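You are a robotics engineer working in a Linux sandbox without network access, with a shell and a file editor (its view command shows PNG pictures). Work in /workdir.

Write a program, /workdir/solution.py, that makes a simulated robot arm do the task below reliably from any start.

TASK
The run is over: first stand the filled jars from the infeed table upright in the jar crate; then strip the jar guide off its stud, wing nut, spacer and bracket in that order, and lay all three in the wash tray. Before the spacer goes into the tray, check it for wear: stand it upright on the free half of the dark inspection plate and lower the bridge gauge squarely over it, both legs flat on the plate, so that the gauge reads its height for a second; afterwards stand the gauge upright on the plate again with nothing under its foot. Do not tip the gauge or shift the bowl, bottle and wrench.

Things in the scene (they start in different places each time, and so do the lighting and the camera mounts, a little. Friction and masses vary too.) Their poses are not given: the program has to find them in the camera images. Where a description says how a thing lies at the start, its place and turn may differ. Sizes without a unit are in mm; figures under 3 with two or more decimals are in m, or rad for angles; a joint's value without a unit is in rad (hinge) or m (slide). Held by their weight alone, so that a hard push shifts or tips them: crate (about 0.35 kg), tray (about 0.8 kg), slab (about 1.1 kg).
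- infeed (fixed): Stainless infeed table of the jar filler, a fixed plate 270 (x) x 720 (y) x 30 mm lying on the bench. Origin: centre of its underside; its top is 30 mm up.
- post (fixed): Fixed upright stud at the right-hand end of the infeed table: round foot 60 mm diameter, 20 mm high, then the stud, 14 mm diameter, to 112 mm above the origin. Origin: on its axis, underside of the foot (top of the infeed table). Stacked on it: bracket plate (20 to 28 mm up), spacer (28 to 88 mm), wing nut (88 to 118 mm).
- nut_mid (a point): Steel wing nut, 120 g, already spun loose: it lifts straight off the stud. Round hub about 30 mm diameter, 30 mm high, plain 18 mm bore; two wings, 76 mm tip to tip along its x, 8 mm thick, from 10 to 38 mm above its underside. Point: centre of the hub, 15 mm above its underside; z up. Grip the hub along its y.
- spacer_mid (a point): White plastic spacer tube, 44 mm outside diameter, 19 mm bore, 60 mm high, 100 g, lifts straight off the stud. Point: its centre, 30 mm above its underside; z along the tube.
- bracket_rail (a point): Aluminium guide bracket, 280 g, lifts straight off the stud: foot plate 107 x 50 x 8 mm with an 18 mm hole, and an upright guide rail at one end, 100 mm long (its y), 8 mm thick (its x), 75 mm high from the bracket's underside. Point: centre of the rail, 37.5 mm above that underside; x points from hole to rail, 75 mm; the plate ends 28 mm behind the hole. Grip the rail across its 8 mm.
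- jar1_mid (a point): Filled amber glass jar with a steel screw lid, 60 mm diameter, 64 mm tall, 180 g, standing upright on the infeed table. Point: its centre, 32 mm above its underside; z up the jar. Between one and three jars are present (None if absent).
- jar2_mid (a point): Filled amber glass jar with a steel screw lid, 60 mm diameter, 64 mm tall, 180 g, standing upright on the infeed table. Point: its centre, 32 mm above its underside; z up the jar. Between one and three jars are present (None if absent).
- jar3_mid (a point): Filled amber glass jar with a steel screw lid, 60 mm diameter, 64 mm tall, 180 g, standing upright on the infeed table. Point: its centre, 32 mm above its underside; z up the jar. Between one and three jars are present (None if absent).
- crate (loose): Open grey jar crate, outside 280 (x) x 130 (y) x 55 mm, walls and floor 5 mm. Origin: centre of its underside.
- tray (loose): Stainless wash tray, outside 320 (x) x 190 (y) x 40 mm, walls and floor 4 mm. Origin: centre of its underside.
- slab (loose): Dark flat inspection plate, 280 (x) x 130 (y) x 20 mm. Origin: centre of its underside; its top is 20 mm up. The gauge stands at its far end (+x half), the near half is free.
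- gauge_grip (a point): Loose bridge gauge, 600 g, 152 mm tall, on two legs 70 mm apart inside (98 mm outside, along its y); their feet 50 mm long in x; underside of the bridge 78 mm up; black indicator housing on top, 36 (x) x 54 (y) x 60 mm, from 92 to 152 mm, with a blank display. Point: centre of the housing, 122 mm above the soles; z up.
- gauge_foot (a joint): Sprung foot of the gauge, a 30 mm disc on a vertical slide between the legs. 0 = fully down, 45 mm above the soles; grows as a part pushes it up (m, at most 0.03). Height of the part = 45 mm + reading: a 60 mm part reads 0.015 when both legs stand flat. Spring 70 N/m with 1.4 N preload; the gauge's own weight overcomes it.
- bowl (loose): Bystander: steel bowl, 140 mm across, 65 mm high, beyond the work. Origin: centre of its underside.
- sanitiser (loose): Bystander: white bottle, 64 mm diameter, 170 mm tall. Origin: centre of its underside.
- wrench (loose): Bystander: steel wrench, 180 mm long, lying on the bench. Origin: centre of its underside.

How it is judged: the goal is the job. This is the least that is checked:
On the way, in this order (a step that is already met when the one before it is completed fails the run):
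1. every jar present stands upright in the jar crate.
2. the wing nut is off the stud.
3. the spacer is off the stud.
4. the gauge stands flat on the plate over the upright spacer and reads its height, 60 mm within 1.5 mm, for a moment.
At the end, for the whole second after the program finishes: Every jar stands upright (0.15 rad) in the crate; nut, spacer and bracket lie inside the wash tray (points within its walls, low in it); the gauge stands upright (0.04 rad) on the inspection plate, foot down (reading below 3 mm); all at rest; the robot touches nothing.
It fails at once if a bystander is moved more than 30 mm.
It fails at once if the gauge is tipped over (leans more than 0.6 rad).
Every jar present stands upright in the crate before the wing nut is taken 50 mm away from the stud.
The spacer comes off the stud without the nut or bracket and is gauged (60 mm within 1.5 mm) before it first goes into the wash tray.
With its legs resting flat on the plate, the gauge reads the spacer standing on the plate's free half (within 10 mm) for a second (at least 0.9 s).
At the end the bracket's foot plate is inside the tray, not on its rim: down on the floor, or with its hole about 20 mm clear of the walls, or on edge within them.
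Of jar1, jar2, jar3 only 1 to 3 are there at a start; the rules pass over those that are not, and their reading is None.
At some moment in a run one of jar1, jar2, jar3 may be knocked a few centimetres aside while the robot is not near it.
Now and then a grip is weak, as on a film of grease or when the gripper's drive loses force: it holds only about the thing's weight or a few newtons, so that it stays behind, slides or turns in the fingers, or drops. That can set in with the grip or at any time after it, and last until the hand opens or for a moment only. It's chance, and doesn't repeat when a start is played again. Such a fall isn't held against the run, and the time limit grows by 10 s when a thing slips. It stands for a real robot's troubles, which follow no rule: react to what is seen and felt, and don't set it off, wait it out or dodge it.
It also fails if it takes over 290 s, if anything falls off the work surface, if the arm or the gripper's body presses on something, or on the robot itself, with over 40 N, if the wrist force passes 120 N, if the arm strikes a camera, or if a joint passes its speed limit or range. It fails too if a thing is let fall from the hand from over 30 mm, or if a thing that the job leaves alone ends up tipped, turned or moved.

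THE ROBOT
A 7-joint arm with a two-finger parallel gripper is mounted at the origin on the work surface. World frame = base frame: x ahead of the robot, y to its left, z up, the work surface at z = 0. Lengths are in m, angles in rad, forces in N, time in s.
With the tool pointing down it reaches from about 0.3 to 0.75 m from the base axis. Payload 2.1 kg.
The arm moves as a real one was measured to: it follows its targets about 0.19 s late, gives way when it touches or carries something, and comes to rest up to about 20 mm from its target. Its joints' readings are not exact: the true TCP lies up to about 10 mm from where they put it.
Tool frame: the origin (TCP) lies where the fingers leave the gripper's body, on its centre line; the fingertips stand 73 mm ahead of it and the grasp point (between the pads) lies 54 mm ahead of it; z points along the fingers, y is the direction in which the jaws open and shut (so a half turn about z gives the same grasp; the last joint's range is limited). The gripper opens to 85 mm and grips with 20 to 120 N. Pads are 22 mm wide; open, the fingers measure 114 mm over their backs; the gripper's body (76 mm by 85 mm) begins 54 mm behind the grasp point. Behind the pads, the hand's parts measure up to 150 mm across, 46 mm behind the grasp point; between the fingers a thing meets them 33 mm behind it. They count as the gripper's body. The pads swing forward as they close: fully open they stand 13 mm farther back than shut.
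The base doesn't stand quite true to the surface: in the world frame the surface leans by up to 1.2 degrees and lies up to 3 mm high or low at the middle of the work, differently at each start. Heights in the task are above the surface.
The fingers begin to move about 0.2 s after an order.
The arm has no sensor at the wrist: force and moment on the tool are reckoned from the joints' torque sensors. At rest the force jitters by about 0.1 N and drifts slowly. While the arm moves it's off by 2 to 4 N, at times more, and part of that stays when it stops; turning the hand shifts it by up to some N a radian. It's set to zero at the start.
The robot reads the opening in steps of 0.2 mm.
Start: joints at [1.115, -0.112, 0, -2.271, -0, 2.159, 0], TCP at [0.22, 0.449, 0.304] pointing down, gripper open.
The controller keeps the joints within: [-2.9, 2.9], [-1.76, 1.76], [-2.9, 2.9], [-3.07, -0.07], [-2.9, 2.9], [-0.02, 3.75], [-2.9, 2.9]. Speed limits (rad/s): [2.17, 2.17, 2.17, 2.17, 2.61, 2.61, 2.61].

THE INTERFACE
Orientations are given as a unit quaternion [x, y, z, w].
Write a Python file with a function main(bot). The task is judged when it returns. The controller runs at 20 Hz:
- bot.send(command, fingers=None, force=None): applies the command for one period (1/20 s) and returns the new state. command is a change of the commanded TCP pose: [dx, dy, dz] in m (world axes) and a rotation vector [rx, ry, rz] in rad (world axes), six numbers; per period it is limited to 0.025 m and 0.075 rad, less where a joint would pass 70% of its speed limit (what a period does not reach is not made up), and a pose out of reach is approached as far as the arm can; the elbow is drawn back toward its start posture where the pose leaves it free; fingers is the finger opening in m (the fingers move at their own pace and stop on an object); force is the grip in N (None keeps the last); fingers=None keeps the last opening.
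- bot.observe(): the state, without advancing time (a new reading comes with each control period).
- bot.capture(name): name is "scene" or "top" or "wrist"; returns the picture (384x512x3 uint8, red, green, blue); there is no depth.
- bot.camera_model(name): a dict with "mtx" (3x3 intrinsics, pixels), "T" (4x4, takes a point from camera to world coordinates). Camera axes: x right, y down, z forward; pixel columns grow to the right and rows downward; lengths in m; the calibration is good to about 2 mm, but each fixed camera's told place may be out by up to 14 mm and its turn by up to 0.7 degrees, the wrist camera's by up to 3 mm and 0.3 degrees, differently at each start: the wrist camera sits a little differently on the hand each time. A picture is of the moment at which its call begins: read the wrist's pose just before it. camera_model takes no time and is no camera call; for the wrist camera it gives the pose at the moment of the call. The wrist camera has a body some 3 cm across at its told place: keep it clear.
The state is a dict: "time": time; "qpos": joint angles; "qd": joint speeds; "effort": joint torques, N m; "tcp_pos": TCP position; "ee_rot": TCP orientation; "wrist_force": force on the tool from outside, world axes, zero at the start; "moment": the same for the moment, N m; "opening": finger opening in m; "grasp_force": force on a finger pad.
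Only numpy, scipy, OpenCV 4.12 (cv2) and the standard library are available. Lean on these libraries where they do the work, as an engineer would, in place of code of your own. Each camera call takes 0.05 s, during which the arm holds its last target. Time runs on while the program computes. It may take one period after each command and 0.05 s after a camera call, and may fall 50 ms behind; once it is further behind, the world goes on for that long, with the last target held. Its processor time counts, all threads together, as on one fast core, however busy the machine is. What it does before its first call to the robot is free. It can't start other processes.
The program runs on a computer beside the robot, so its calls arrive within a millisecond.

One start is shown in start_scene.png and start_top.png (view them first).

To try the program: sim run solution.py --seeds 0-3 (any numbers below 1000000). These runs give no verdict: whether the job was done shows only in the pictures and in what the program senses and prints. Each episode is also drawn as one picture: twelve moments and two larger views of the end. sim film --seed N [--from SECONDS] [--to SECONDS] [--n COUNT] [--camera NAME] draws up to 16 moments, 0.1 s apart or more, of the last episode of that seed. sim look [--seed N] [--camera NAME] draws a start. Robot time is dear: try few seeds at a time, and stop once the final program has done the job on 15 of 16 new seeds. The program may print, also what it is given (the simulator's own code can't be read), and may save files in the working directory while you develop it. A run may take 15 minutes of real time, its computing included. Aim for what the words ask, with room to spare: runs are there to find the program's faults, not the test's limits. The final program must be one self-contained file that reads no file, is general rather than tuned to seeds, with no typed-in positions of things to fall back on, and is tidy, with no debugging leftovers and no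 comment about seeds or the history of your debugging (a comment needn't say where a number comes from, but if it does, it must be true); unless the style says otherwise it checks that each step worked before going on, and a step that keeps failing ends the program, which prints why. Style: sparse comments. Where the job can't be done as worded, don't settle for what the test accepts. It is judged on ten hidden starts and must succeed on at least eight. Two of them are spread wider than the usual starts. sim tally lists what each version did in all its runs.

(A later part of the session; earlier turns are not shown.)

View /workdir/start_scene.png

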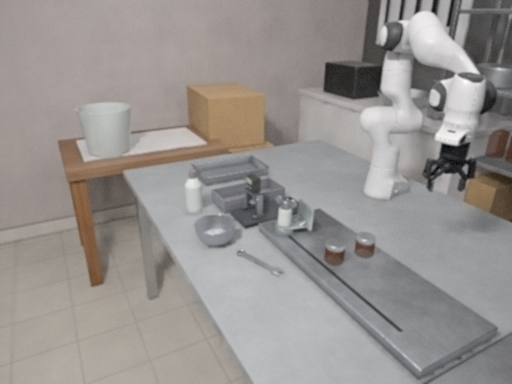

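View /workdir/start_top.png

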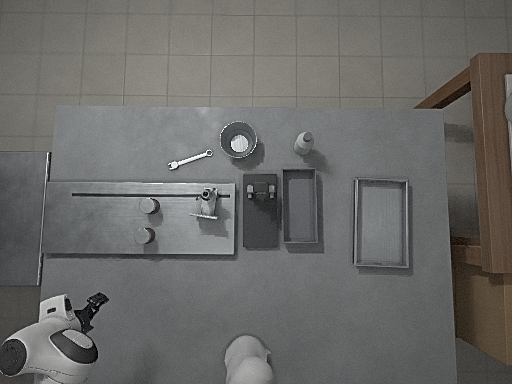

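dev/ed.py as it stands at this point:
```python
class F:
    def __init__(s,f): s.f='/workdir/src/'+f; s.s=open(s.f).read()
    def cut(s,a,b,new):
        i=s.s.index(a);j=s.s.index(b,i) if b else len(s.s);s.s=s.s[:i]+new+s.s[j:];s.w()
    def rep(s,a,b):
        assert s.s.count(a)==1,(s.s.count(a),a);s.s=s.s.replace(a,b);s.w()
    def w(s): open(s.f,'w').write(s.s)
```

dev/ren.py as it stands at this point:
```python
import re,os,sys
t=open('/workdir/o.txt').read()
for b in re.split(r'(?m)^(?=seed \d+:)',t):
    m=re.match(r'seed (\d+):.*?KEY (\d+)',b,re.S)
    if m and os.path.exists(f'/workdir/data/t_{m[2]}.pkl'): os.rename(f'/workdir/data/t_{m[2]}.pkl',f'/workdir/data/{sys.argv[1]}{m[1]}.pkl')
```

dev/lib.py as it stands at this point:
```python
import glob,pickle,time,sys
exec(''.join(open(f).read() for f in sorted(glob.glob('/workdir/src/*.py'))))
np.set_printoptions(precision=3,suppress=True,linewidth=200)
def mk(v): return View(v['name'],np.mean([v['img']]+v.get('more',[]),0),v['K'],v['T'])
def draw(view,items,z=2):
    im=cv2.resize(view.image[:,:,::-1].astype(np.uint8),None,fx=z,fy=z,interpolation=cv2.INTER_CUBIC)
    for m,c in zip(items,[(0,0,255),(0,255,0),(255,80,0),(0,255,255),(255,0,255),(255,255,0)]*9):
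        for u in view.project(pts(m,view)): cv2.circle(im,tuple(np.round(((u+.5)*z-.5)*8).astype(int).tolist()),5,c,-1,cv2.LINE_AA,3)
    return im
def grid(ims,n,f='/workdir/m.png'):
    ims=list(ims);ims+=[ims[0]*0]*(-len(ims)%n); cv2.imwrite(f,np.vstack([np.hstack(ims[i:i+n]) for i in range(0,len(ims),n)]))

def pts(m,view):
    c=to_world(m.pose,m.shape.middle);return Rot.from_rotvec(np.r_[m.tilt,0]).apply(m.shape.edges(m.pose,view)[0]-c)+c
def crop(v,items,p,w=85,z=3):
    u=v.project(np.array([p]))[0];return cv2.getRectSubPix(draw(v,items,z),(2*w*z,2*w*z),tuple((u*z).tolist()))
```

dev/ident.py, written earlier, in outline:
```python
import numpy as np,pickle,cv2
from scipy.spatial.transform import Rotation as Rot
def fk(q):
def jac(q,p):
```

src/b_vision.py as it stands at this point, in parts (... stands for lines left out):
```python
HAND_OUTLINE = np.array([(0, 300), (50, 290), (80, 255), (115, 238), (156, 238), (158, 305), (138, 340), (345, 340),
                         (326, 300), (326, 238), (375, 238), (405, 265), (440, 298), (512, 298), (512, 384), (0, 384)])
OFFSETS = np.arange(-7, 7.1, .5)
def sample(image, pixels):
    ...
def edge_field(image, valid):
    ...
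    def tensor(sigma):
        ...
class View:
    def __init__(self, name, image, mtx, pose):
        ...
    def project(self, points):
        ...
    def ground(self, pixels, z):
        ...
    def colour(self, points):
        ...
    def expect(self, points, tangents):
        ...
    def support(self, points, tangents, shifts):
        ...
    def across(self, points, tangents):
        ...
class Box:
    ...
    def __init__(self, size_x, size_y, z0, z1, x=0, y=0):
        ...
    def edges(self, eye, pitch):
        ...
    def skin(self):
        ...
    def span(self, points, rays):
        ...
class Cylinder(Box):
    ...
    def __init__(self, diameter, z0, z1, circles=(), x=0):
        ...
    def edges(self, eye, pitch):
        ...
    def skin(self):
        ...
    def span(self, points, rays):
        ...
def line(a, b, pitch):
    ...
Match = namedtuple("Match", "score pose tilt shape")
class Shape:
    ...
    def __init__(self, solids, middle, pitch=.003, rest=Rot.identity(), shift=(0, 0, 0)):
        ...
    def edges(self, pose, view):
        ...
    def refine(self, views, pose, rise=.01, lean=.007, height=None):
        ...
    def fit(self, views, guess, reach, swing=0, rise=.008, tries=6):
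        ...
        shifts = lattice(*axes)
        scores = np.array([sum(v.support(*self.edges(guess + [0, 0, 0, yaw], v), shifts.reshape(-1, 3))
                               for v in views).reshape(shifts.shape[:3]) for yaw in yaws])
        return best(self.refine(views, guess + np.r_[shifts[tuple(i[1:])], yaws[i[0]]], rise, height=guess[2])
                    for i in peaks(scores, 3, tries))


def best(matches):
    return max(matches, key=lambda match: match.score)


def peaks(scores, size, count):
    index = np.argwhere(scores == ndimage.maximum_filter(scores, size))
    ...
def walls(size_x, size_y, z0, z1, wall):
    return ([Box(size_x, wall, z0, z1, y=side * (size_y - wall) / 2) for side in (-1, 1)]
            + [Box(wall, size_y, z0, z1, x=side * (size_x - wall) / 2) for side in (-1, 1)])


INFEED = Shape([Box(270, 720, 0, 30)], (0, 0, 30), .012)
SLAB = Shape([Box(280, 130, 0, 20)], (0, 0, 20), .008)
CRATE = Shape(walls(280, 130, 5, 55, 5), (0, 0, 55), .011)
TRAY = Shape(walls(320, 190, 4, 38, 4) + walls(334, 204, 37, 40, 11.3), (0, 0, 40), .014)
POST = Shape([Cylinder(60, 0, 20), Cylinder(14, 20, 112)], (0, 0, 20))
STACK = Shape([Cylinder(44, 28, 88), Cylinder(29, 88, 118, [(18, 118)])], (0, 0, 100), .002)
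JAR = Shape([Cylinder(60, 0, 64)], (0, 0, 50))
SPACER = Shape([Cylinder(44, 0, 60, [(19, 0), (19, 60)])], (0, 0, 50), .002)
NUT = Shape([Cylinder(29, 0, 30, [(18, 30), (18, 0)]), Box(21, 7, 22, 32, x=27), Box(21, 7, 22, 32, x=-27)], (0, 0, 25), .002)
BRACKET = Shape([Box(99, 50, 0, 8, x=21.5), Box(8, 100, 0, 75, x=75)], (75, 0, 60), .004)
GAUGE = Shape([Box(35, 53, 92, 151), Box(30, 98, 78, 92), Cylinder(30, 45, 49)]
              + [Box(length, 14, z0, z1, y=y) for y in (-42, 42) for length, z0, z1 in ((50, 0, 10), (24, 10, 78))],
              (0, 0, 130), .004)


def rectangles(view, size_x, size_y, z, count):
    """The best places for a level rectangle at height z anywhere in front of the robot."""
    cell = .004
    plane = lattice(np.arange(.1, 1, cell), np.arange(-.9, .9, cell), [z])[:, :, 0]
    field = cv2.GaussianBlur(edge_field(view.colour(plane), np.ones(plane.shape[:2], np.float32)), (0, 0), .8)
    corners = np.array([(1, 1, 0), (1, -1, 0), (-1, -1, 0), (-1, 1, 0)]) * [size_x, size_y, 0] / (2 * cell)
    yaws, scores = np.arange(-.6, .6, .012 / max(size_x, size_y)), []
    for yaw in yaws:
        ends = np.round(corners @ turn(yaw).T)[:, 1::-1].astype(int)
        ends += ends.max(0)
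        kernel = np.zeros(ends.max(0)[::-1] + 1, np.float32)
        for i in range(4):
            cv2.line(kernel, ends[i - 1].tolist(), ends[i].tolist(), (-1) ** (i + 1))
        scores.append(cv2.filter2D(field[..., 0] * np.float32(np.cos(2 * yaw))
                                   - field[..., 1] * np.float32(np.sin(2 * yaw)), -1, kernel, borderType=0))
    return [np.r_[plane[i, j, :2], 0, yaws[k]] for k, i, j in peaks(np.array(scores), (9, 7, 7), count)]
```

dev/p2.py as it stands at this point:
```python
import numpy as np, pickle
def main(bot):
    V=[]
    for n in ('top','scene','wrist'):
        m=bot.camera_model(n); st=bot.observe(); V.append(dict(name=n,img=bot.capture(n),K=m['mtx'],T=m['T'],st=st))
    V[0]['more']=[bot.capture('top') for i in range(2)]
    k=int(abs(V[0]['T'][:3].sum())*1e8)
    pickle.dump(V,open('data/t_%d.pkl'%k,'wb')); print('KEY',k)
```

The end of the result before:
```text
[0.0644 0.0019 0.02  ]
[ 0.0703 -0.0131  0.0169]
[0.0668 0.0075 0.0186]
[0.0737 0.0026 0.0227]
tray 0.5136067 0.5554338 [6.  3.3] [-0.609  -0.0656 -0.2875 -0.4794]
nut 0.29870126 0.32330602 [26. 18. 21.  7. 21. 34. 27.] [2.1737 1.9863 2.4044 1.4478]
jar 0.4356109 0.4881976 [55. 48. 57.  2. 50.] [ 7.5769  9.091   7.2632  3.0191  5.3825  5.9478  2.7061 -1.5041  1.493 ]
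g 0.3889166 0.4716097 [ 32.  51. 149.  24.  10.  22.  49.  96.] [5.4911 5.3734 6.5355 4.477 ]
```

```bash
cd /workdir; python3 - <<'E'
import sys;sys.path.insert(0,'dev')
from ed import F
v=F('b_vision.py')
v.cut('TRAY = Shape','def rectangles','''TRAY = Shape(walls(320, 190, 4, 38, 4) + walls(332, 202, 37, 40, 9.5), (0, 0, 40), .014)
POST = Shape([Cylinder(60, 0, 20), Cylinder(14, 20, 112)], (0, 0, 20))
STACK = Shape([Cylinder(44, 28, 88), Cylinder(28, 88, 118, [(18, 118)])], (0, 0, 100), .002)
JAR = Shape([Cylinder(58.5, 1, 50), Cylinder(56.5, 50, 64)], (0, 0, 50), .004)
SPACER = Shape([Cylinder(44, 0, 60, [(19, 0), (19, 60)])], (0, 0, 50), .002)
NUT = Shape([Cylinder(28, 0, 30, [(18, 30), (18, 0)]), Box(21, 7, 21, 34, x=27), Box(21, 7, 21, 34, x=-27)],
            (0, 0, 25), .002)
BRACKET = Shape([Box(99, 50, 0, 8, x=21.5), Box(8, 100, 0, 75, x=75)], (75, 0, 60), .004)
GAUGE = Shape([Box(33, 52, 92, 151), Box(24, 97, 78, 92), Cylinder(30, 45, 49)]
              + [Box(length, 14, z0, z1, y=y) for y in (-42, 42) for length, z0, z1 in ((50, 0, 10), (22, 10, 78))],
              (0, 0, 130), .004)


''')
v.rep('''def best(matches)''','''    def scan(self, views, places, count):
        """The best matches of a round shape on a grid of places."""
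        middle = np.r_[places.mean((0, 1)), 0]
        scores = sum(v.support(*self.edges(middle, v), places.reshape(-1, 3) - middle[:3]) for v in views)
        return [self.fit(views, np.r_[places[tuple(i)], 0], .008, tries=2)
                for i in peaks(scores.reshape(places.shape[:2]), 15, count)]


def best(matches)''')
v.rep("tries))\n\n\n    def scan","tries))\n\n    def scan")
E
cat > src/c_task.py <<'E'

# ---------------------------------------------------------------- the cell

OPEN, REACH, CRUISE = .085, .745, .275
STEREO = ((.035, .03), (.01, -.03))
# Across `width`, with the TCP over the shape's middle at `height` and the hand turned by `yaw` (None: any).
Grip = namedtuple("Grip", "width height yaw")
GRIPS = {JAR: Grip(.06, .096, None), SPACER: Grip(.044, .094, None), NUT: Grip(.03, .079, 0),
         BRACKET: Grip(.008, .111, np.pi / 2), GAUGE: Grip(.054, .184, 0)}
# Half length, half width and height of the surface that each fixture offers.
FLOORS = {INFEED: (.135, .36, .03), SLAB: (.14, .065, .02), CRATE: (.135, .06, .005), TRAY: (.156, .091, .004)}


class Thing:
    def __init__(self, name, match, weight, force):
        self.name, self.weight, self.force = name, weight, force
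        self.upright = self.shape = match.shape
        self.pose = match.pose

    def skin(self):
        return to_world(self.pose, self.shape.skin)

    def middle(self):
        return to_world(self.pose, self.shape.middle)


def hand_skin(opening):
    """Points on the fingers, gripper body and camera, in the tool frame."""
    half = 500 * opening
    tip = 16 + 57 * np.sqrt(1 - (half / 57 - .09) ** 2)
    solids = [Box(76, 85, -10, 0), Box(40, 126 + half / 2, 5, 18), Box(36, 36, -88, -52, x=-69, y=-7)]
    for side in (-1, 1):
        solids += [Box(22, 14, tip - 30, tip, y=side * (half + 7)), Box(30, 26, 18, tip - 33, y=side * (half + 13))]
    return np.vstack([solid.skin() for solid in solids])[::3]


class Cell:
    """What is known of the work cell, and the planning that follows from it."""

    def __init__(self):
        self.fixtures, self.things, self.heights = {}, [], []

    def level(self, point):
        """Height of the bench, from a plane through the measured heights."""
        rows = np.array([(1, x - .5, y, z) for x, y, z in self.heights] + list(np.diag([.1, .2, .2, 0])))
        return np.linalg.lstsq(rows[:, :3], rows[:, 3], rcond=None)[0] @ (1, point[0] - .5, point[1])

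    def within(self, fixture, points, margin=0):
        local = to_local(self.fixtures[fixture], points)
        return bool(np.all(np.abs(local[..., :2]) < np.subtract(FLOORS[fixture][:2], margin)))

    def floor(self, point):
        return self.level(point) + max(FLOORS[f][2] * self.within(f, point) for f in FLOORS)

    def obstacles(self, but):
        return np.vstack([to_world(pose, shape.skin) for shape, pose in self.fixtures.items()]
                         + [thing.skin() for thing in self.things if thing is not but])

    def roomiest(self, thing, floor, choices, enough=.014):
        """Of (cost, hand pose, points in the tool frame) choices, the pose with the best clearance less cost."""
        points = self.obstacles(thing)
        tree = KDTree(points[points[:, 2] > floor + .012])
        merit, chosen = -np.inf, None
        for cost, hand, skin in sorted(choices, key=lambda choice: choice[0]):
            if enough - cost <= merit:
                break
            room = min(enough, tree.query(attitude(hand).apply(skin) + hand[:3], distance_upper_bound=enough)[0].min())
            value = room - cost - 5 * max(0, .006 - room)
            if value > merit:
                merit, chosen = value, hand
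        return chosen

    def grasp(self, thing, opening):
        grip, skin = GRIPS[thing.shape], hand_skin(opening)
        yaws = np.linspace(-1.5, 1.5, 21) if grip.yaw is None else [wrap(thing.pose[3] + grip.yaw + .6, np.pi) - .6]
        at = np.r_[thing.middle()[:2], thing.pose[2] + grip.height]
        return self.roomiest(thing, thing.pose[2], [(.003 * abs(yaw), np.r_[at, yaw, 0], skin) for yaw in yaws], .02)

    def berth(self, thing, grasp, fixture, wish):
        """Hand pose that puts the thing on free floor of a fixture, near `wish` (x, y, yaw in its frame)."""
        grip, frame = GRIPS[thing.shape], self.fixtures[fixture]
        load = attitude(grasp).inv().apply(thing.skin()[::3] - grasp[:3])
        skin = np.vstack([load, hand_skin(grip.width + .012)])
        yaw = frame[3] if grip.yaw is None else wrap(grasp[3] + frame[3] + wish[2] - thing.pose[3] + .6, np.pi) - .6
        choices = []
        for offset in lattice(np.arange(-.24, .25, .008), np.arange(-.12, .13, .008), [0]).reshape(-1, 3):
            hand = np.r_[to_world(frame, offset + [*wish[:2], 0]), yaw, 0]
            if self.within(fixture, hand, .02) and self.within(fixture, attitude(hand).apply(load) + hand[:3], .006):
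                hand[2] = self.floor(hand) + grasp[2] - thing.pose[2]
                choices.append((.1 * np.linalg.norm(offset) + max(0, np.hypot(*hand[:2]) - REACH), hand, skin))
        return self.roomiest(thing, self.floor(frame), choices)

    def route(self, thing, start, goal):
        """Hand poses that carry the thing low, and around rather than over what is tall."""
        cell, points = .005, self.obstacles(thing)
        chart = np.full((480, 480), self.level(start))
        np.maximum.at(chart, tuple((points[:, :2] / cell + 240).astype(int).T), points[:, 2])
        chart = cv2.dilate(chart, cv2.getStructuringElement(cv2.MORPH_ELLIPSE, (11, 11)))
        body = np.vstack([to_local(start, thing.skin()[::5]), hand_skin(GRIPS[thing.shape].width)[::5] * [1, -1, -1]])
        options = []
        for lane in [None, *np.arange(.32, .7, .04)]:
            for share in (0, .25):
                sides = start[1] + (goal[1] - start[1]) * np.array([share, 1 - share])
                corners = np.array([start[:2], *([lane, y] for y in sides if lane), goal[:2]])
                run = np.r_[0, np.cumsum(apart(corners[1:], corners[:-1]) + 1e-6)]
                u = np.linspace(0, 1, int(run[-1] / .01) + 2)
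                x, y = (np.interp(u * run[-1], run, axis) for axis in corners.T)
                yaw = start[3] + u * (goal[3] - start[3])
                swept = ((x + 1j * y)[:, None] + np.outer(np.exp(1j * yaw), body @ [1, 1j, 0])) / cell + 240 + 240j
                z = (chart[swept.real.astype(int), swept.imag.astype(int)] - body[:, 2]).max(1) + .025
                z = ndimage.maximum_filter1d(ndimage.grey_closing(z, 15), 5)
                options.append((run[-1] + 3 * z.max() + 6 * z.mean(), np.c_[x, y, z, yaw, 0 * u]))
        return min(options, key=lambda option: option[0])[1]


# ---------------------------------------------------------------- the job

class Job(Cell):
    def __init__(self, bot):
        super().__init__()
        self.bot, self.arm = bot, Arm(bot)

    def picture(self, name):
        model = self.bot.camera_model(name)
        pose = model["T"]
        if name == "wrist":
            q = self.bot.observe()["qpos"]
            pose = kinematics(q + JOINT_BIAS)[0] @ np.linalg.inv(kinematics(q)[0]) @ pose
        return View(name, self.bot.capture(name), model["mtx"], pose)

    def look(self, point, offsets=STEREO, height=CRUISE):
        views = []
        for offset in sorted(offsets, key=lambda offset: apart(point[:2] + offset, self.arm.hand)):
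            xy = point[:2] + offset
            xy *= np.clip(np.hypot(*xy), .3, REACH - .4 * (height - CRUISE)) / np.hypot(*xy)
            self.arm.fingers = OPEN
            self.arm.move(np.r_[xy, self.level(xy) + height, 0, 0], .4, within=.003)
            views.append(self.picture("wrist"))
        return views

    def overview(self):
        """Rough poses of the fixtures from the top camera."""
        top = self.picture("top")

        def candidates(shape, *rectangle):
            matches = [shape.refine([top], pose, 0) for pose in rectangles(top, *rectangle)]
            matches = [m for m in matches if not any(self.within(f, m.pose, -.035) for f in self.fixtures)]
            if not matches:
                raise Failure("the top camera does not show the infeed, plate, tray and crate")
            return matches

        near_half = lattice(np.linspace(-.11, 0, 8), np.linspace(-.04, .04, 6), [.02]).reshape(-1, 3)
        self.fixtures[INFEED] = best(candidates(INFEED, .27, .72, .03, 3)).pose
        self.fixtures[SLAB] = max(candidates(SLAB, .28, .13, .02, 8), key=lambda m: m.score - np.log(
            np.percentile(top.colour(to_world(m.pose, near_half)), 75))).pose
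        self.fixtures[TRAY] = best(candidates(TRAY, .325, .195, .04, 6)).pose
        self.fixtures[CRATE] = best(candidates(CRATE, .275, .125, .055, 10)).pose

    def survey(self):
        self.overview()
        infeed = self.fixtures[INFEED]
        sweep = [self.look(to_world(infeed, [0, y, 0]), [(.02, 0)], .35)[0] for y in (.22, .06, -.1, -.26)]
        infeed = self.fixtures[INFEED] = INFEED.fit(sweep, infeed, .04, .03, .005).pose

        def table(y0, y1):
            return to_world(infeed, lattice(np.arange(-.135, .135, .003), np.arange(y0, y1, .003), [.03]))[:, :, 0]

        self.jars = []
        sightings = [m for view, y in zip(sweep, (.22, .06, -.1, -.26)) for m in JAR.scan([view], table(y - .12, y + .12), 4)]
        stack = best(STACK.scan(sweep[-1:], table(-.36, -.15), 5))
        views = self.look(stack.pose, STEREO + ((.05, -.04),))
        stud = self.fixtures[POST] = self.sure(STACK.fit(views, stack.pose, .015, rise=.012), "jar guide").pose
        for match in sorted(sightings, key=lambda m: -m.score):
            if match.score > .27 and all(apart(match.pose, p) > .05 for p in [stud] + [j.pose for j in self.jars]):
                self.jars.append(Thing("jar", match, 1.8, 60))
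        if not 1 <= len(self.jars) <= 3:
            raise Failure(f"{len(self.jars)} jars seen on the infeed table")
        self.heights.append(stud[:3] - .03 * UP)
        self.bracket = Thing("bracket", BRACKET.fit(views, stud + [0, 0, .02, 0], .003, np.pi, .002), 2.7, 80)
        self.spacer = Thing("spacer", Match(1, stud + [0, 0, .028, 0], None, SPACER), 1, 50)
        self.nut = Thing("wing nut", NUT.fit(views, stud + [0, 0, .088, 0], .003, np.pi / 2, .002), 1.2, 50)
        for shape, name in sorted([(SLAB, "plate"), (CRATE, "crate"), (TRAY, "tray")], key=lambda f: -self.fixtures[f[0]][1]):
            views = self.look(self.fixtures[shape], ((-.02, .04), (-.005, -.04)), .34)
            pose = self.fixtures[shape] = self.sure(shape.fit(views, self.fixtures[shape], .055, .07, .012), name).pose
            self.heights.append(pose[:3])
            if shape is SLAB:
                match = GAUGE.fit(views, np.r_[to_world(pose, [.07, 0, .02]), pose[3]], .04, .4, .003)
                self.gauge = Thing("gauge", self.sure(match, "gauge"), 5.9, 100)
        self.things = self.jars + [self.nut, self.spacer, self.bracket, self.gauge]

    @staticmethod
    def sure(match, name):
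        if match.score < .18:
            raise Failure(f"cannot make out the {name}")
        return match

    def on_stud(self, thing):
        return thing.shape in (NUT, SPACER, BRACKET) and apart(thing.pose, self.fixtures[POST]) < .012

    def locate(self, thing, offsets=STEREO):
        views = self.look(thing.middle(), offsets)
        guess, swing = thing.pose.copy(), 0 if GRIPS[thing.shape].yaw is None else .3
        if self.on_stud(thing):
            match = thing.shape.fit(views, guess, .004, swing, .001)
        else:
            guess[2] = self.floor(guess)
            match = thing.shape.fit(views, guess, .04 if thing in self.jars else .02, swing, .001)
        thing.pose = self.sure(match, thing.name).pose

    def pressed(self, limit):
        """A test for the upward force on the hand having grown by `limit` from now."""
        base = self.arm.force(6)[2]
        return lambda: self.arm.force()[2] - base > limit

    def seize(self, thing, grasp):
        arm, width = self.arm, GRIPS[thing.shape].width
        arm.fingers, arm.grip = min(OPEN, width + .026), thing.force
        arm.move(np.r_[grasp[:2], arm.hand[2], grasp[3:]], within=.003)
        if arm.move(grasp, .16, until=self.pressed(9)) and arm.pos[2] > grasp[2] + .006:
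            raise Slip(f"the fingers met something above the {thing.name}")
        arm.jaws(0)
        arm.halt()
        held = arm.opening
        if abs(held - width) > .006:
            raise Slip(f"the fingers closed to {1000 * held:.0f} mm on the {thing.name}")

        def watch():
            if arm.opening < held - .005:
                raise Slip(f"the {thing.name} slipped out of the fingers")

        arm.watch, arm.load = watch, thing.weight

    def set_down(self, thing, goal):
        arm = self.arm
        arm.wait(.15)
        integral = arm.integral[2]
        struck, touched = self.pressed(6 + thing.weight / 2), self.pressed(3.5 + thing.weight / 2)
        arm.move(goal + [0, 0, .01, 0, 0], .1, within=.003, until=struck)
        arm.move(goal - [0, 0, .012, 0, 0], .025, within=0, until=touched)
        arm.integral[2] = integral

    def let_go(self, opening):
        arm = self.arm
        arm.watch, arm.load = None, 0
        arm.halt()
        arm.jaws(min(OPEN, opening))
        arm.rise(self.level(arm.hand) + CRUISE - arm.hand[2], speed=.25, within=0)

    def carry(self, thing, fixture, wish):
        arm, width = self.arm, GRIPS[thing.shape].width
        grasp = self.grasp(thing, min(OPEN, width + .026))
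        goal = self.berth(thing, grasp, fixture, wish)
        route = self.route(thing, grasp, goal)
        self.transfer(thing, grasp, route, goal, .25)

    def transfer(self, thing, grasp, route, goal, speed):
        arm, width = self.arm, GRIPS[thing.shape].width
        try:
            self.seize(thing, grasp)
            arm.rise(route[0][2] - arm.hand[2], speed=.08 if self.on_stud(thing) else speed / 2, within=.003)
            arm.move(route, speed)
            self.set_down(thing, goal)
        except Slip as slip:
            print(slip)
        thing.pose = np.r_[to_world(np.r_[arm.pos, arm.hand[3]], to_local(grasp, thing.pose)),
                           thing.pose[3] + arm.hand[3] - grasp[3]]
        self.let_go(width + .014)

    def deliver(self, thing, fixture, wish):
        for _ in range(5):
            self.locate(thing, STEREO[:1] if self.within(fixture, thing.pose) else STEREO)
            if self.within(fixture, thing.skin(), -.003):
                return
            self.carry(thing, fixture, wish)
        raise Failure(f"could not put the {thing.name} in its place")

    def shift_gauge(self, point):
        gauge, yaw = self.gauge, self.fixtures[SLAB][3]
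        grasp = self.grasp(gauge, .08)
        goal = np.r_[point[:2], grasp[2] + self.level(point) - self.level(grasp), yaw, 0]
        route = np.array([grasp, goal]) + [0, 0, .03, 0, 0]
        self.transfer(gauge, grasp, route, goal, .08)
        self.locate(gauge)

    def run(self):
        self.survey()
        for i, jar in enumerate(sorted(self.jars, key=lambda jar: jar.pose[0] + jar.pose[1])):
            self.deliver(jar, CRATE, (-.085 + .076 * (len(self.jars) - 1 - i), 0, 0))
        self.deliver(self.nut, TRAY, (.06, .04, 0))
        self.deliver(self.spacer, SLAB, (-.065, 0, 0))
        self.locate(self.gauge)
        self.shift_gauge(self.spacer.pose)
        self.shift_gauge(to_world(self.fixtures[SLAB], [.07, 0, 0]))
        self.deliver(self.spacer, TRAY, (.04, -.04, 0))
        self.deliver(self.bracket, TRAY, (-.12, 0, np.pi))


def main(bot):
    try:
        Job(bot).run()
        print("job done")
    except Failure as failure:
        print("stopped:", failure)
E
cat > dev/tail.py <<'E'

import pickle, traceback, builtins
np.set_printoptions(precision=4,suppress=True,linewidth=200)
_main=main
def main(bot):
    LOG=[];VIEWS=[];FITS=[];JOB=[]
    g=globals()
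    g['print']=lambda *a:builtins.print('%6.1f'%bot.observe()['time'],*a)
    def patch(c,n,post):
        f=getattr(c,n)
        def w(self,*a,**k):
            r=f(self,*a,**k);post(self,r,*a);return r
        setattr(c,n,w)
    names={v:k for k,v in g.items() if isinstance(v,Shape)}
    patch(Arm,'read',lambda s,r,st:hasattr(s,'error') and LOG.append(np.r_[st['time'],s.pos,s.error,st['wrist_force'],st['opening'],st['grasp_force'],st['qpos'],s.load,st['moment']]))
    def pv(s,r,name,image,*a): s.i=len(VIEWS);VIEWS.append(dict(name=name,img=image,K=s.mtx,T=s.pose,t=bot.observe()['time']))
    patch(View,'__init__',pv)
    patch(Shape,'fit',lambda s,r,views,*a:FITS.append((names.get(s),[v.i for v in views],a,r[:3])))
    patch(Job,'locate',lambda s,r,t,*a:print('loc',names.get(t.shape),'%.2f'%FITS[-1][3][0],t.pose))
    patch(Job,'seize',lambda s,r,t,gr,*a:print('  seize',t.name,'open %.1f'%(s.arm.opening*1e3),np.round((s.arm.pos-gr[:3])*1e3,1),gr[3:]))
    patch(Job,'set_down',lambda s,r,t,gr,*a:print('  down',t.name,np.round((s.arm.pos-gr[:3])*1e3,1),gr))
    patch(Job,'survey',lambda s,r:(JOB.append(s),print('survey',len(s.jars),'jars',*['%s %.2f'%(f[0],f[3][0]) for f in FITS if f[0]!='JAR' or f[3][0]>.19],np.array(s.heights)[:,2])))
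    if 'HOOK' in g: HOOK(bot,patch)
    try: _main(bot)
    except Exception: builtins.print(traceback.format_exc())
    finally:
        k=int(abs(VIEWS[0]['T'][:3].sum())*1e8);builtins.print('KEY',k)
        pickle.dump((VIEWS,np.array(LOG),FITS,{names[k]:v for k,v in JOB[0].fixtures.items()} if JOB else {}),open('data/t_%d.pkl'%k,'wb'))
E
cat > go.sh <<'E'
#!/bin/bash
cd /workdir; cat src/*.py > solution.py; cat solution.py dev/tail.py $2 > dev/run.py; sim run dev/run.py --seeds $1 > o.txt; python3 dev/ren.py r; cat o.txt >> all.txt; cat o.txt
E
chmod +x go.sh; time ./go.sh 0-1
```

```text
seed 0: ran (57.14 s, 4.44 s of it while the program computed)
  peaks (forces smoothed over 0.04 s; joint_speed as a share of its limit): {'wrist_N': 8.46, 'joint_speed': 0.64}
  printed:
      19.4 survey 3 jars INFEED 0.36 JAR 0.57 JAR 0.55 JAR 0.19 JAR 0.54 JAR 0.58 JAR 0.50 JAR 0.22 JAR 0.24 JAR 0.24 JAR 0.21 JAR 0.19 STACK 0.36 STACK 0.21 STACK 0.16 STACK 0.11 STACK 0.13 STACK 0.32 BRACKET 0.45 NUT 0.31 SLAB 0.57 GAUGE 0.51 CRATE 0.45 TRAY 0.56 [0.0052 0.0026 0.0054 0.0024]
      23.3 loc JAR 0.49 [ 0.4392  0.2298  0.035  -0.0003]
      26.4   seize jar open 59.0 [ 1.  -0.8  1.6] [0.3 0. ]
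      35.4   down jar [ 0.1  0.  -1.6] [ 0.7061 -0.2327  0.1049 -0.001   0.    ]
      38.1 loc JAR 0.54 [ 0.7078 -0.2337  0.0074 -0.305 ]
      42.1 loc JAR 0.48 [ 0.3655  0.3165  0.0354 -0.0572]
      45.1   seize jar open 59.0 [ 1.4 -0.5  1.9] [0. 0.]
      53.1   down jar [-0.1  0.3 -3. ] [ 0.6301 -0.2326  0.1048 -0.001   0.    ]
      55.8 stopped: cannot make out the jar
    KEY 132541699
seed 1: ran (157.79 s, 6.59 s of it while the program computed)
  peaks (forces smoothed over 0.04 s; joint_speed as a share of its limit): {'wrist_N': 24.18, 'joint_speed': 0.57}
  printed:
      20.1 survey 1 jars INFEED 0.43 JAR 0.59 JAR 0.59 JAR 0.26 JAR 0.25 STACK 0.44 STACK 0.14 STACK 0.18 STACK 0.19 STACK 0.09 STACK 0.34 BRACKET 0.46 NUT 0.33 CRATE 0.38 SLAB 0.39 GAUGE 0.50 TRAY 0.56 [ 0.0037 -0.0031  0.0005  0.0055]
      23.9 loc JAR 0.54 [0.4441 0.3894 0.0291 0.0885]
      27.1   seize jar open 58.8 [ 0.6 -0.1  1.2] [0. 0.]
      33.5   down jar [ 0.9  0.2 -0.3] [ 0.4153 -0.1469  0.1014  0.0156  0.    ]
      36.1 loc JAR 0.61 [ 0.4167 -0.1502  0.0039  0.094 ]
      38.7 loc NUT 0.35 [ 0.609   0.1508  0.1217 -0.2995]
      41.3   seize wing nut open 28.0 [0.7 1.  1. ] [-0.2995  0.    ]
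      49.9   down wing nut [0.1 0.3 2.8] [ 0.5829 -0.4555  0.0859 -0.0028  0.    ]
      52.7 loc NUT 0.43 [ 0.5832 -0.4584  0.0065 -0.0009]
      56.2 loc SPACER 0.44 [0.6092 0.1511 0.0684 0.0553]
      59.2   seize spacer open 42.5 [-0.1  0.2  0.3] [-0.45  0.  ]
      67.0   down spacer [ 0.9 -0.7  2.6] [ 0.4337 -0.2781  0.115  -0.0174  0.    ]
      69.6 loc SPACER 0.73 [ 0.4381 -0.2815  0.022   0.3688]
      71.8 loc GAUGE 0.51 [ 0.5666 -0.2881  0.0224  0.087 ]
      74.3   seize gauge open 52.9 [0.1 0.2 0.6] [0.087 0.   ]
      79.7   down gauge [-0.1 -0.3  3.2] [ 0.4381 -0.2815  0.2051 -0.0174  0.    ]
      83.1 loc GAUGE 0.48 [ 0.4402 -0.2843  0.0227 -0.0147]
      85.5   seize gauge open 52.9 [-0.2 -0.1  0.5] [-0.0147  0.    ]
      91.2   down gauge [ 0.6 -0.2 -2.1] [ 0.5687 -0.2804  0.2079 -0.0174  0.    ]
      94.7 loc GAUGE 0.50 [ 0.5707 -0.2828  0.022  -0.0124]
      96.7 loc SPACER 0.72 [ 0.4379 -0.281   0.0235  0.2279]
      99.8   seize spacer open 42.7 [-0.1 -0.4  1.2] [0. 0.]
     105.7   down spacer [0.4 0.4 2.2] [ 0.5307 -0.5194  0.1006 -0.0028  0.    ]
     108.3 loc SPACER 0.56 [ 0.5326 -0.522   0.006   0.4425]
     112.5 loc BRACKET 0.34 [0.6015 0.1531 0.053  2.9173]
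     116.3 the fingers met something above the bracket
     121.2 loc BRACKET 0.35 [0.6023 0.1535 0.061  2.9049]
     126.8 the fingers closed to 1 mm on the bracket
     132.0 loc BRACKET 0.36 [0.602  0.1553 0.0307 2.8692]
     135.6 the fingers met something above the bracket
     140.6 loc BRACKET 0.35 [0.6028 0.155  0.062  2.8589]
     146.2 the fingers closed to 1 mm on the bracket
     151.4 loc BRACKET 0.39 [0.6095 0.1543 0.031  2.815 ]
     155.0 the fingers met something above the bracket
     156.5 stopped: could not put the bracket in its place
    KEY 129140619
seed 0 drawn, picture: /workdir/pics/film_33_0.png
seed 1 drawn, picture: /workdir/pics/film_33_1.png
2 run

real	3m44.544s
user	0m0.067s
sys	0m0.028s
```

```bash
cd /workdir; cat > dev/show.py <<'E'
from lib import *
def load(s): return pickle.load(open(f'/workdir/data/r{s}.pkl','rb'))
if __name__=='__main__':
    ims=[]
    for a in sys.argv[1:]:
        s,t0,t1=a.split(':');V,L,F,X=load(s)
        for i,v in enumerate(V):
            if float(t0)<=v['t']<=float(t1):
                M=sorted([Match(*f[3],globals()[f[0]]) for f in F if i in f[1] and f[0]],key=lambda m:-m.score)[:1]
                im=draw(mk(v),M,1);cv2.putText(im,'%s t=%.1f %s'%(s,v['t'],['%.2f'%m.score for m in M]),(4,16),0,.5,(0,255,255));ims.append(im)
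    grid(ims,min(4,len(ims)))
E
python3 dev/show.py 0:37:39 0:54:57 1:108.5:122; sim film --seed 1 --from 113 --to 118 --n 6
```

View /workdir/m.png

View /workdir/pics/film_33_0.png

```text
picture: /workdir/pics/part_0_1.png
```

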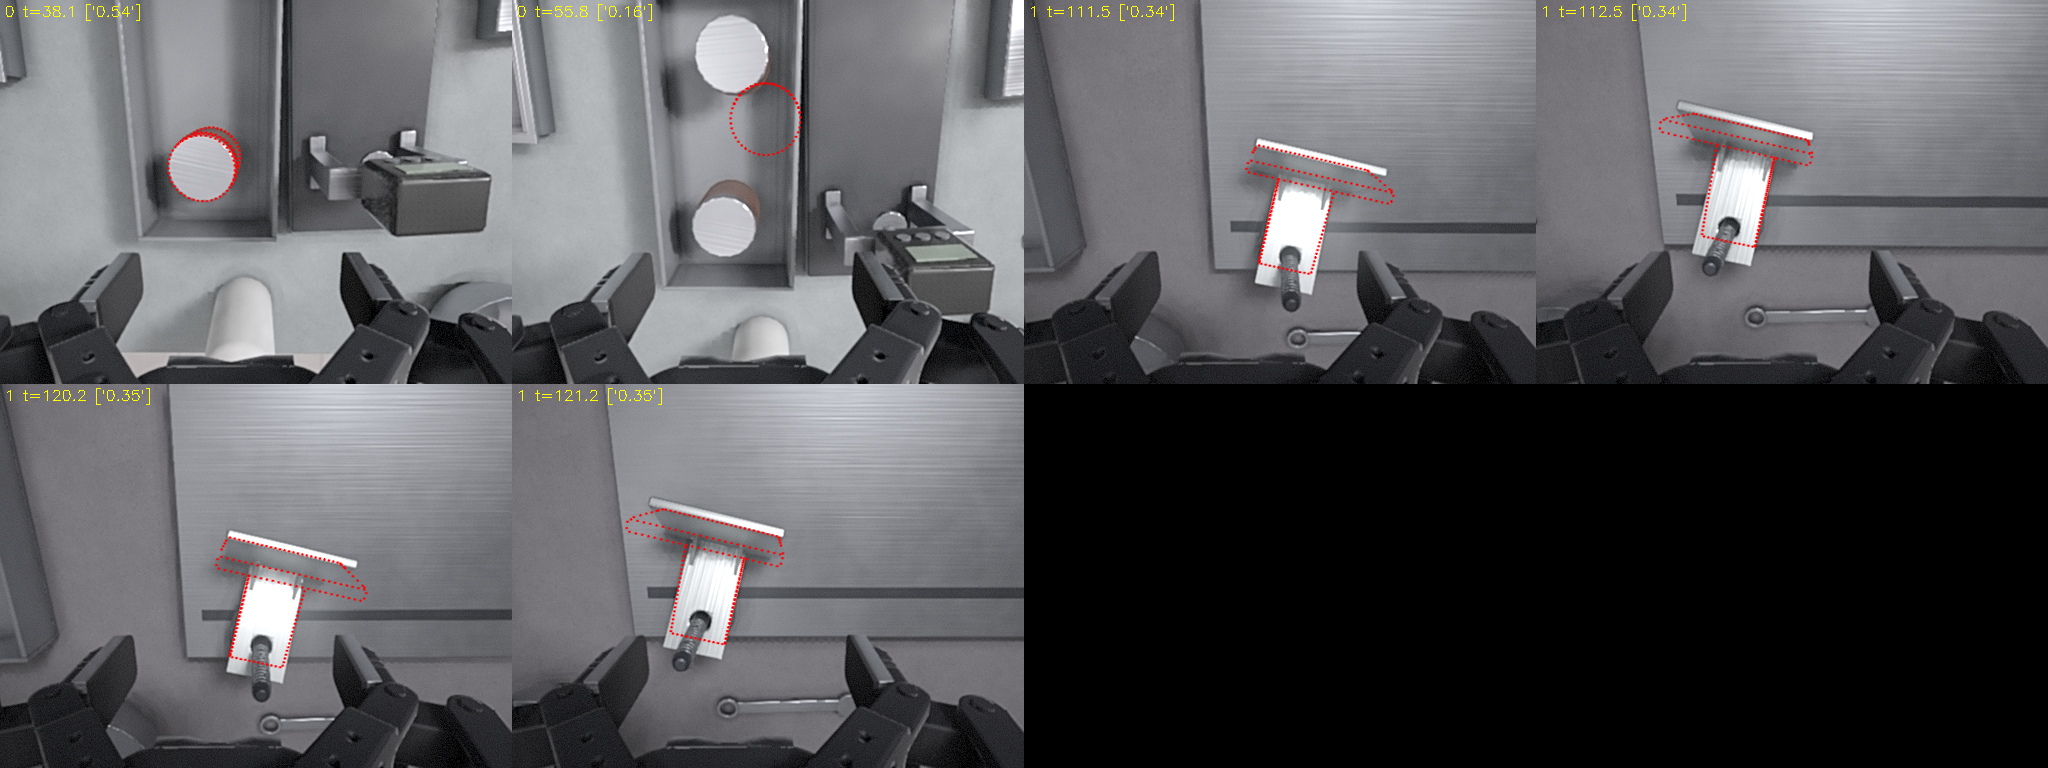

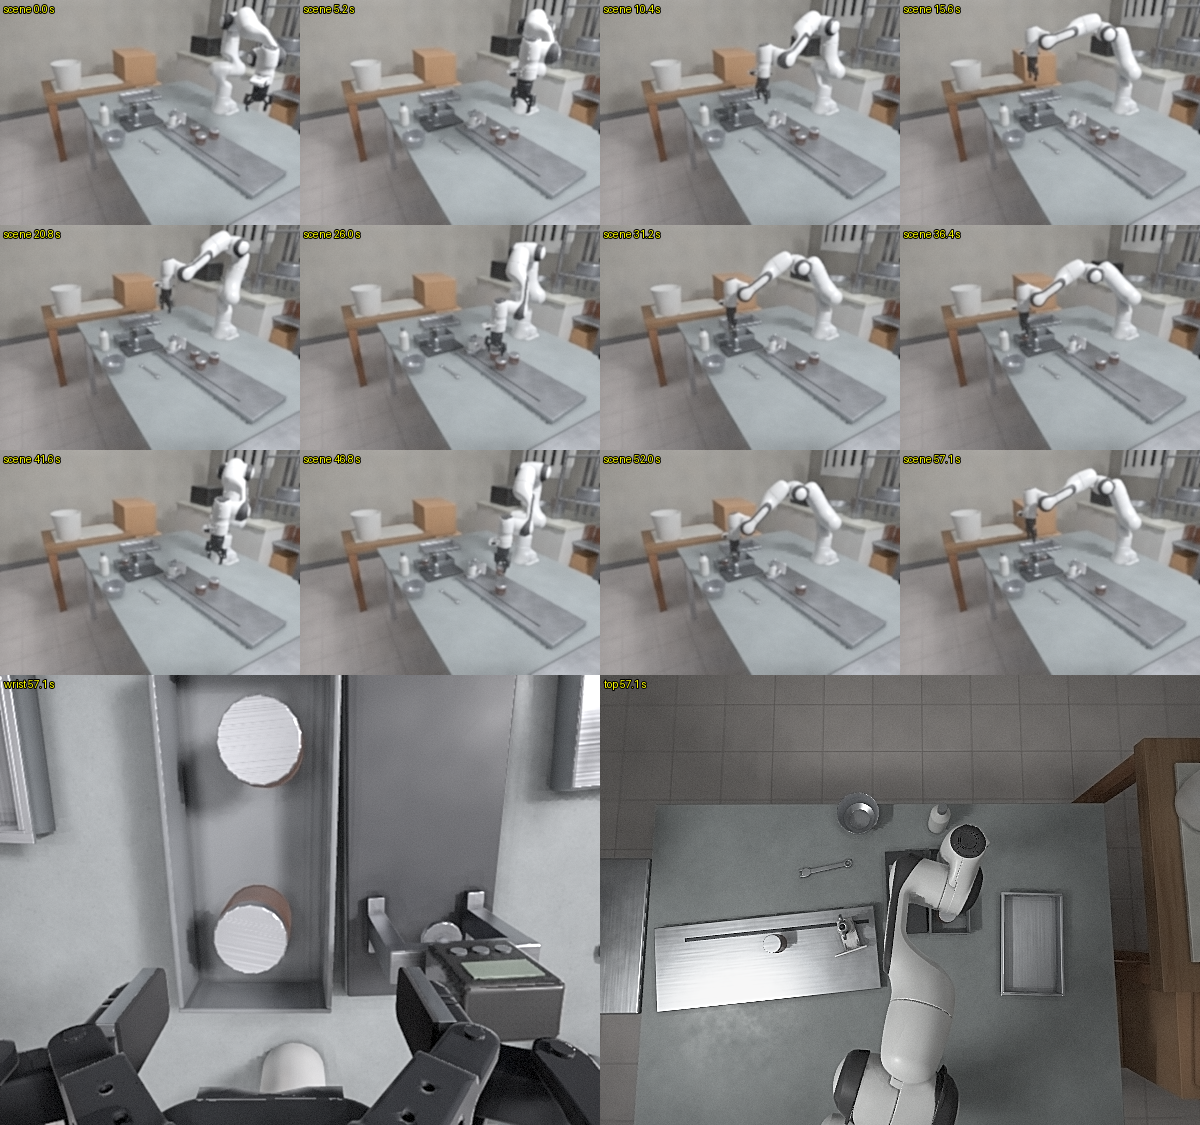

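```bash
cd /workdir; sim film --seed 0 --from 52 --to 56 --n 12 --camera wrist; cat > dev/t11.py <<'E'
from show import *
from ident import plot
V,L,F,X=load(1)
vs=[mk(v) for v in V if 111<v['t']<113]
for a in np.arange(0,.55,.05):
    R=Rot.from_euler('y',a);p=np.array([30,0,0]);sh=Shape(BRACKET.solids,R.apply([75,0,60]-p)+p,.004,R,p-R.apply(p))
    m=sh.fit(vs,np.r_[X[POST][:3]+[0,0,.02],2.9] if POST in X else np.r_[X['POST'][:3]+[0,0,.02],2.9],.004,.1,.001);print('%.2f %.2f'%(a,m.score),m.pose-X['POST'],m.tilt)
L=L[(L[:,0]>22)&(L[:,0]<95)]
plot([(list((L[:,1:4]-[.5,0,.0]).T),.5),(list(L[:,4:7].T),.01),(list(L[:,7:10].T),.04),(list(L[:,10:13].T),10),([L[:,13]*1e3,L[:,14]],120)],'p.png',2000)
E
python3 dev/t11.py
```

View /workdir/p.png

```bash
cd /workdir; cp $(ls -t pics/part_* | head -1) f.png
```

View /workdir/f.png

```text
picture: /workdir/pics/part_1_0.png
0.00 0.33 [-0.0078  0.0021  0.0201  2.8016] [0.0004 0.0003]
0.05 0.33 [-0.0073  0.0019  0.0203  2.8029] [0.0017 0.0053]
0.10 0.38 [-0.0092  0.0023  0.0201  2.7994] [-0.0031 -0.0152]
0.15 0.37 [-0.0061  0.0016  0.0202  2.7996] [0.001  0.0033]
0.20 0.37 [ 0.005  -0.0009  0.0219  2.8026] [-0.0025 -0.0164]
0.25 0.43 [ 0.0016 -0.0003  0.0225  2.7991] [-0.0086 -0.0371]
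0.30 0.47 [ 0.0046 -0.0009  0.0216  2.799 ] [-0.0039 -0.0175]
0.35 0.47 [ 0.0031 -0.0006  0.0216  2.7969] [-0.0069 -0.0295]
0.40 0.48 [ 0.0049 -0.001   0.021   2.7919] [-0.0051 -0.0139]
0.45 0.50 [ 0.0059 -0.0013  0.0212  2.7962] [ 0.0007 -0.0008]
0.50 0.50 [ 0.0039 -0.0009  0.0222  2.7969] [-0.0042 -0.0203]
```

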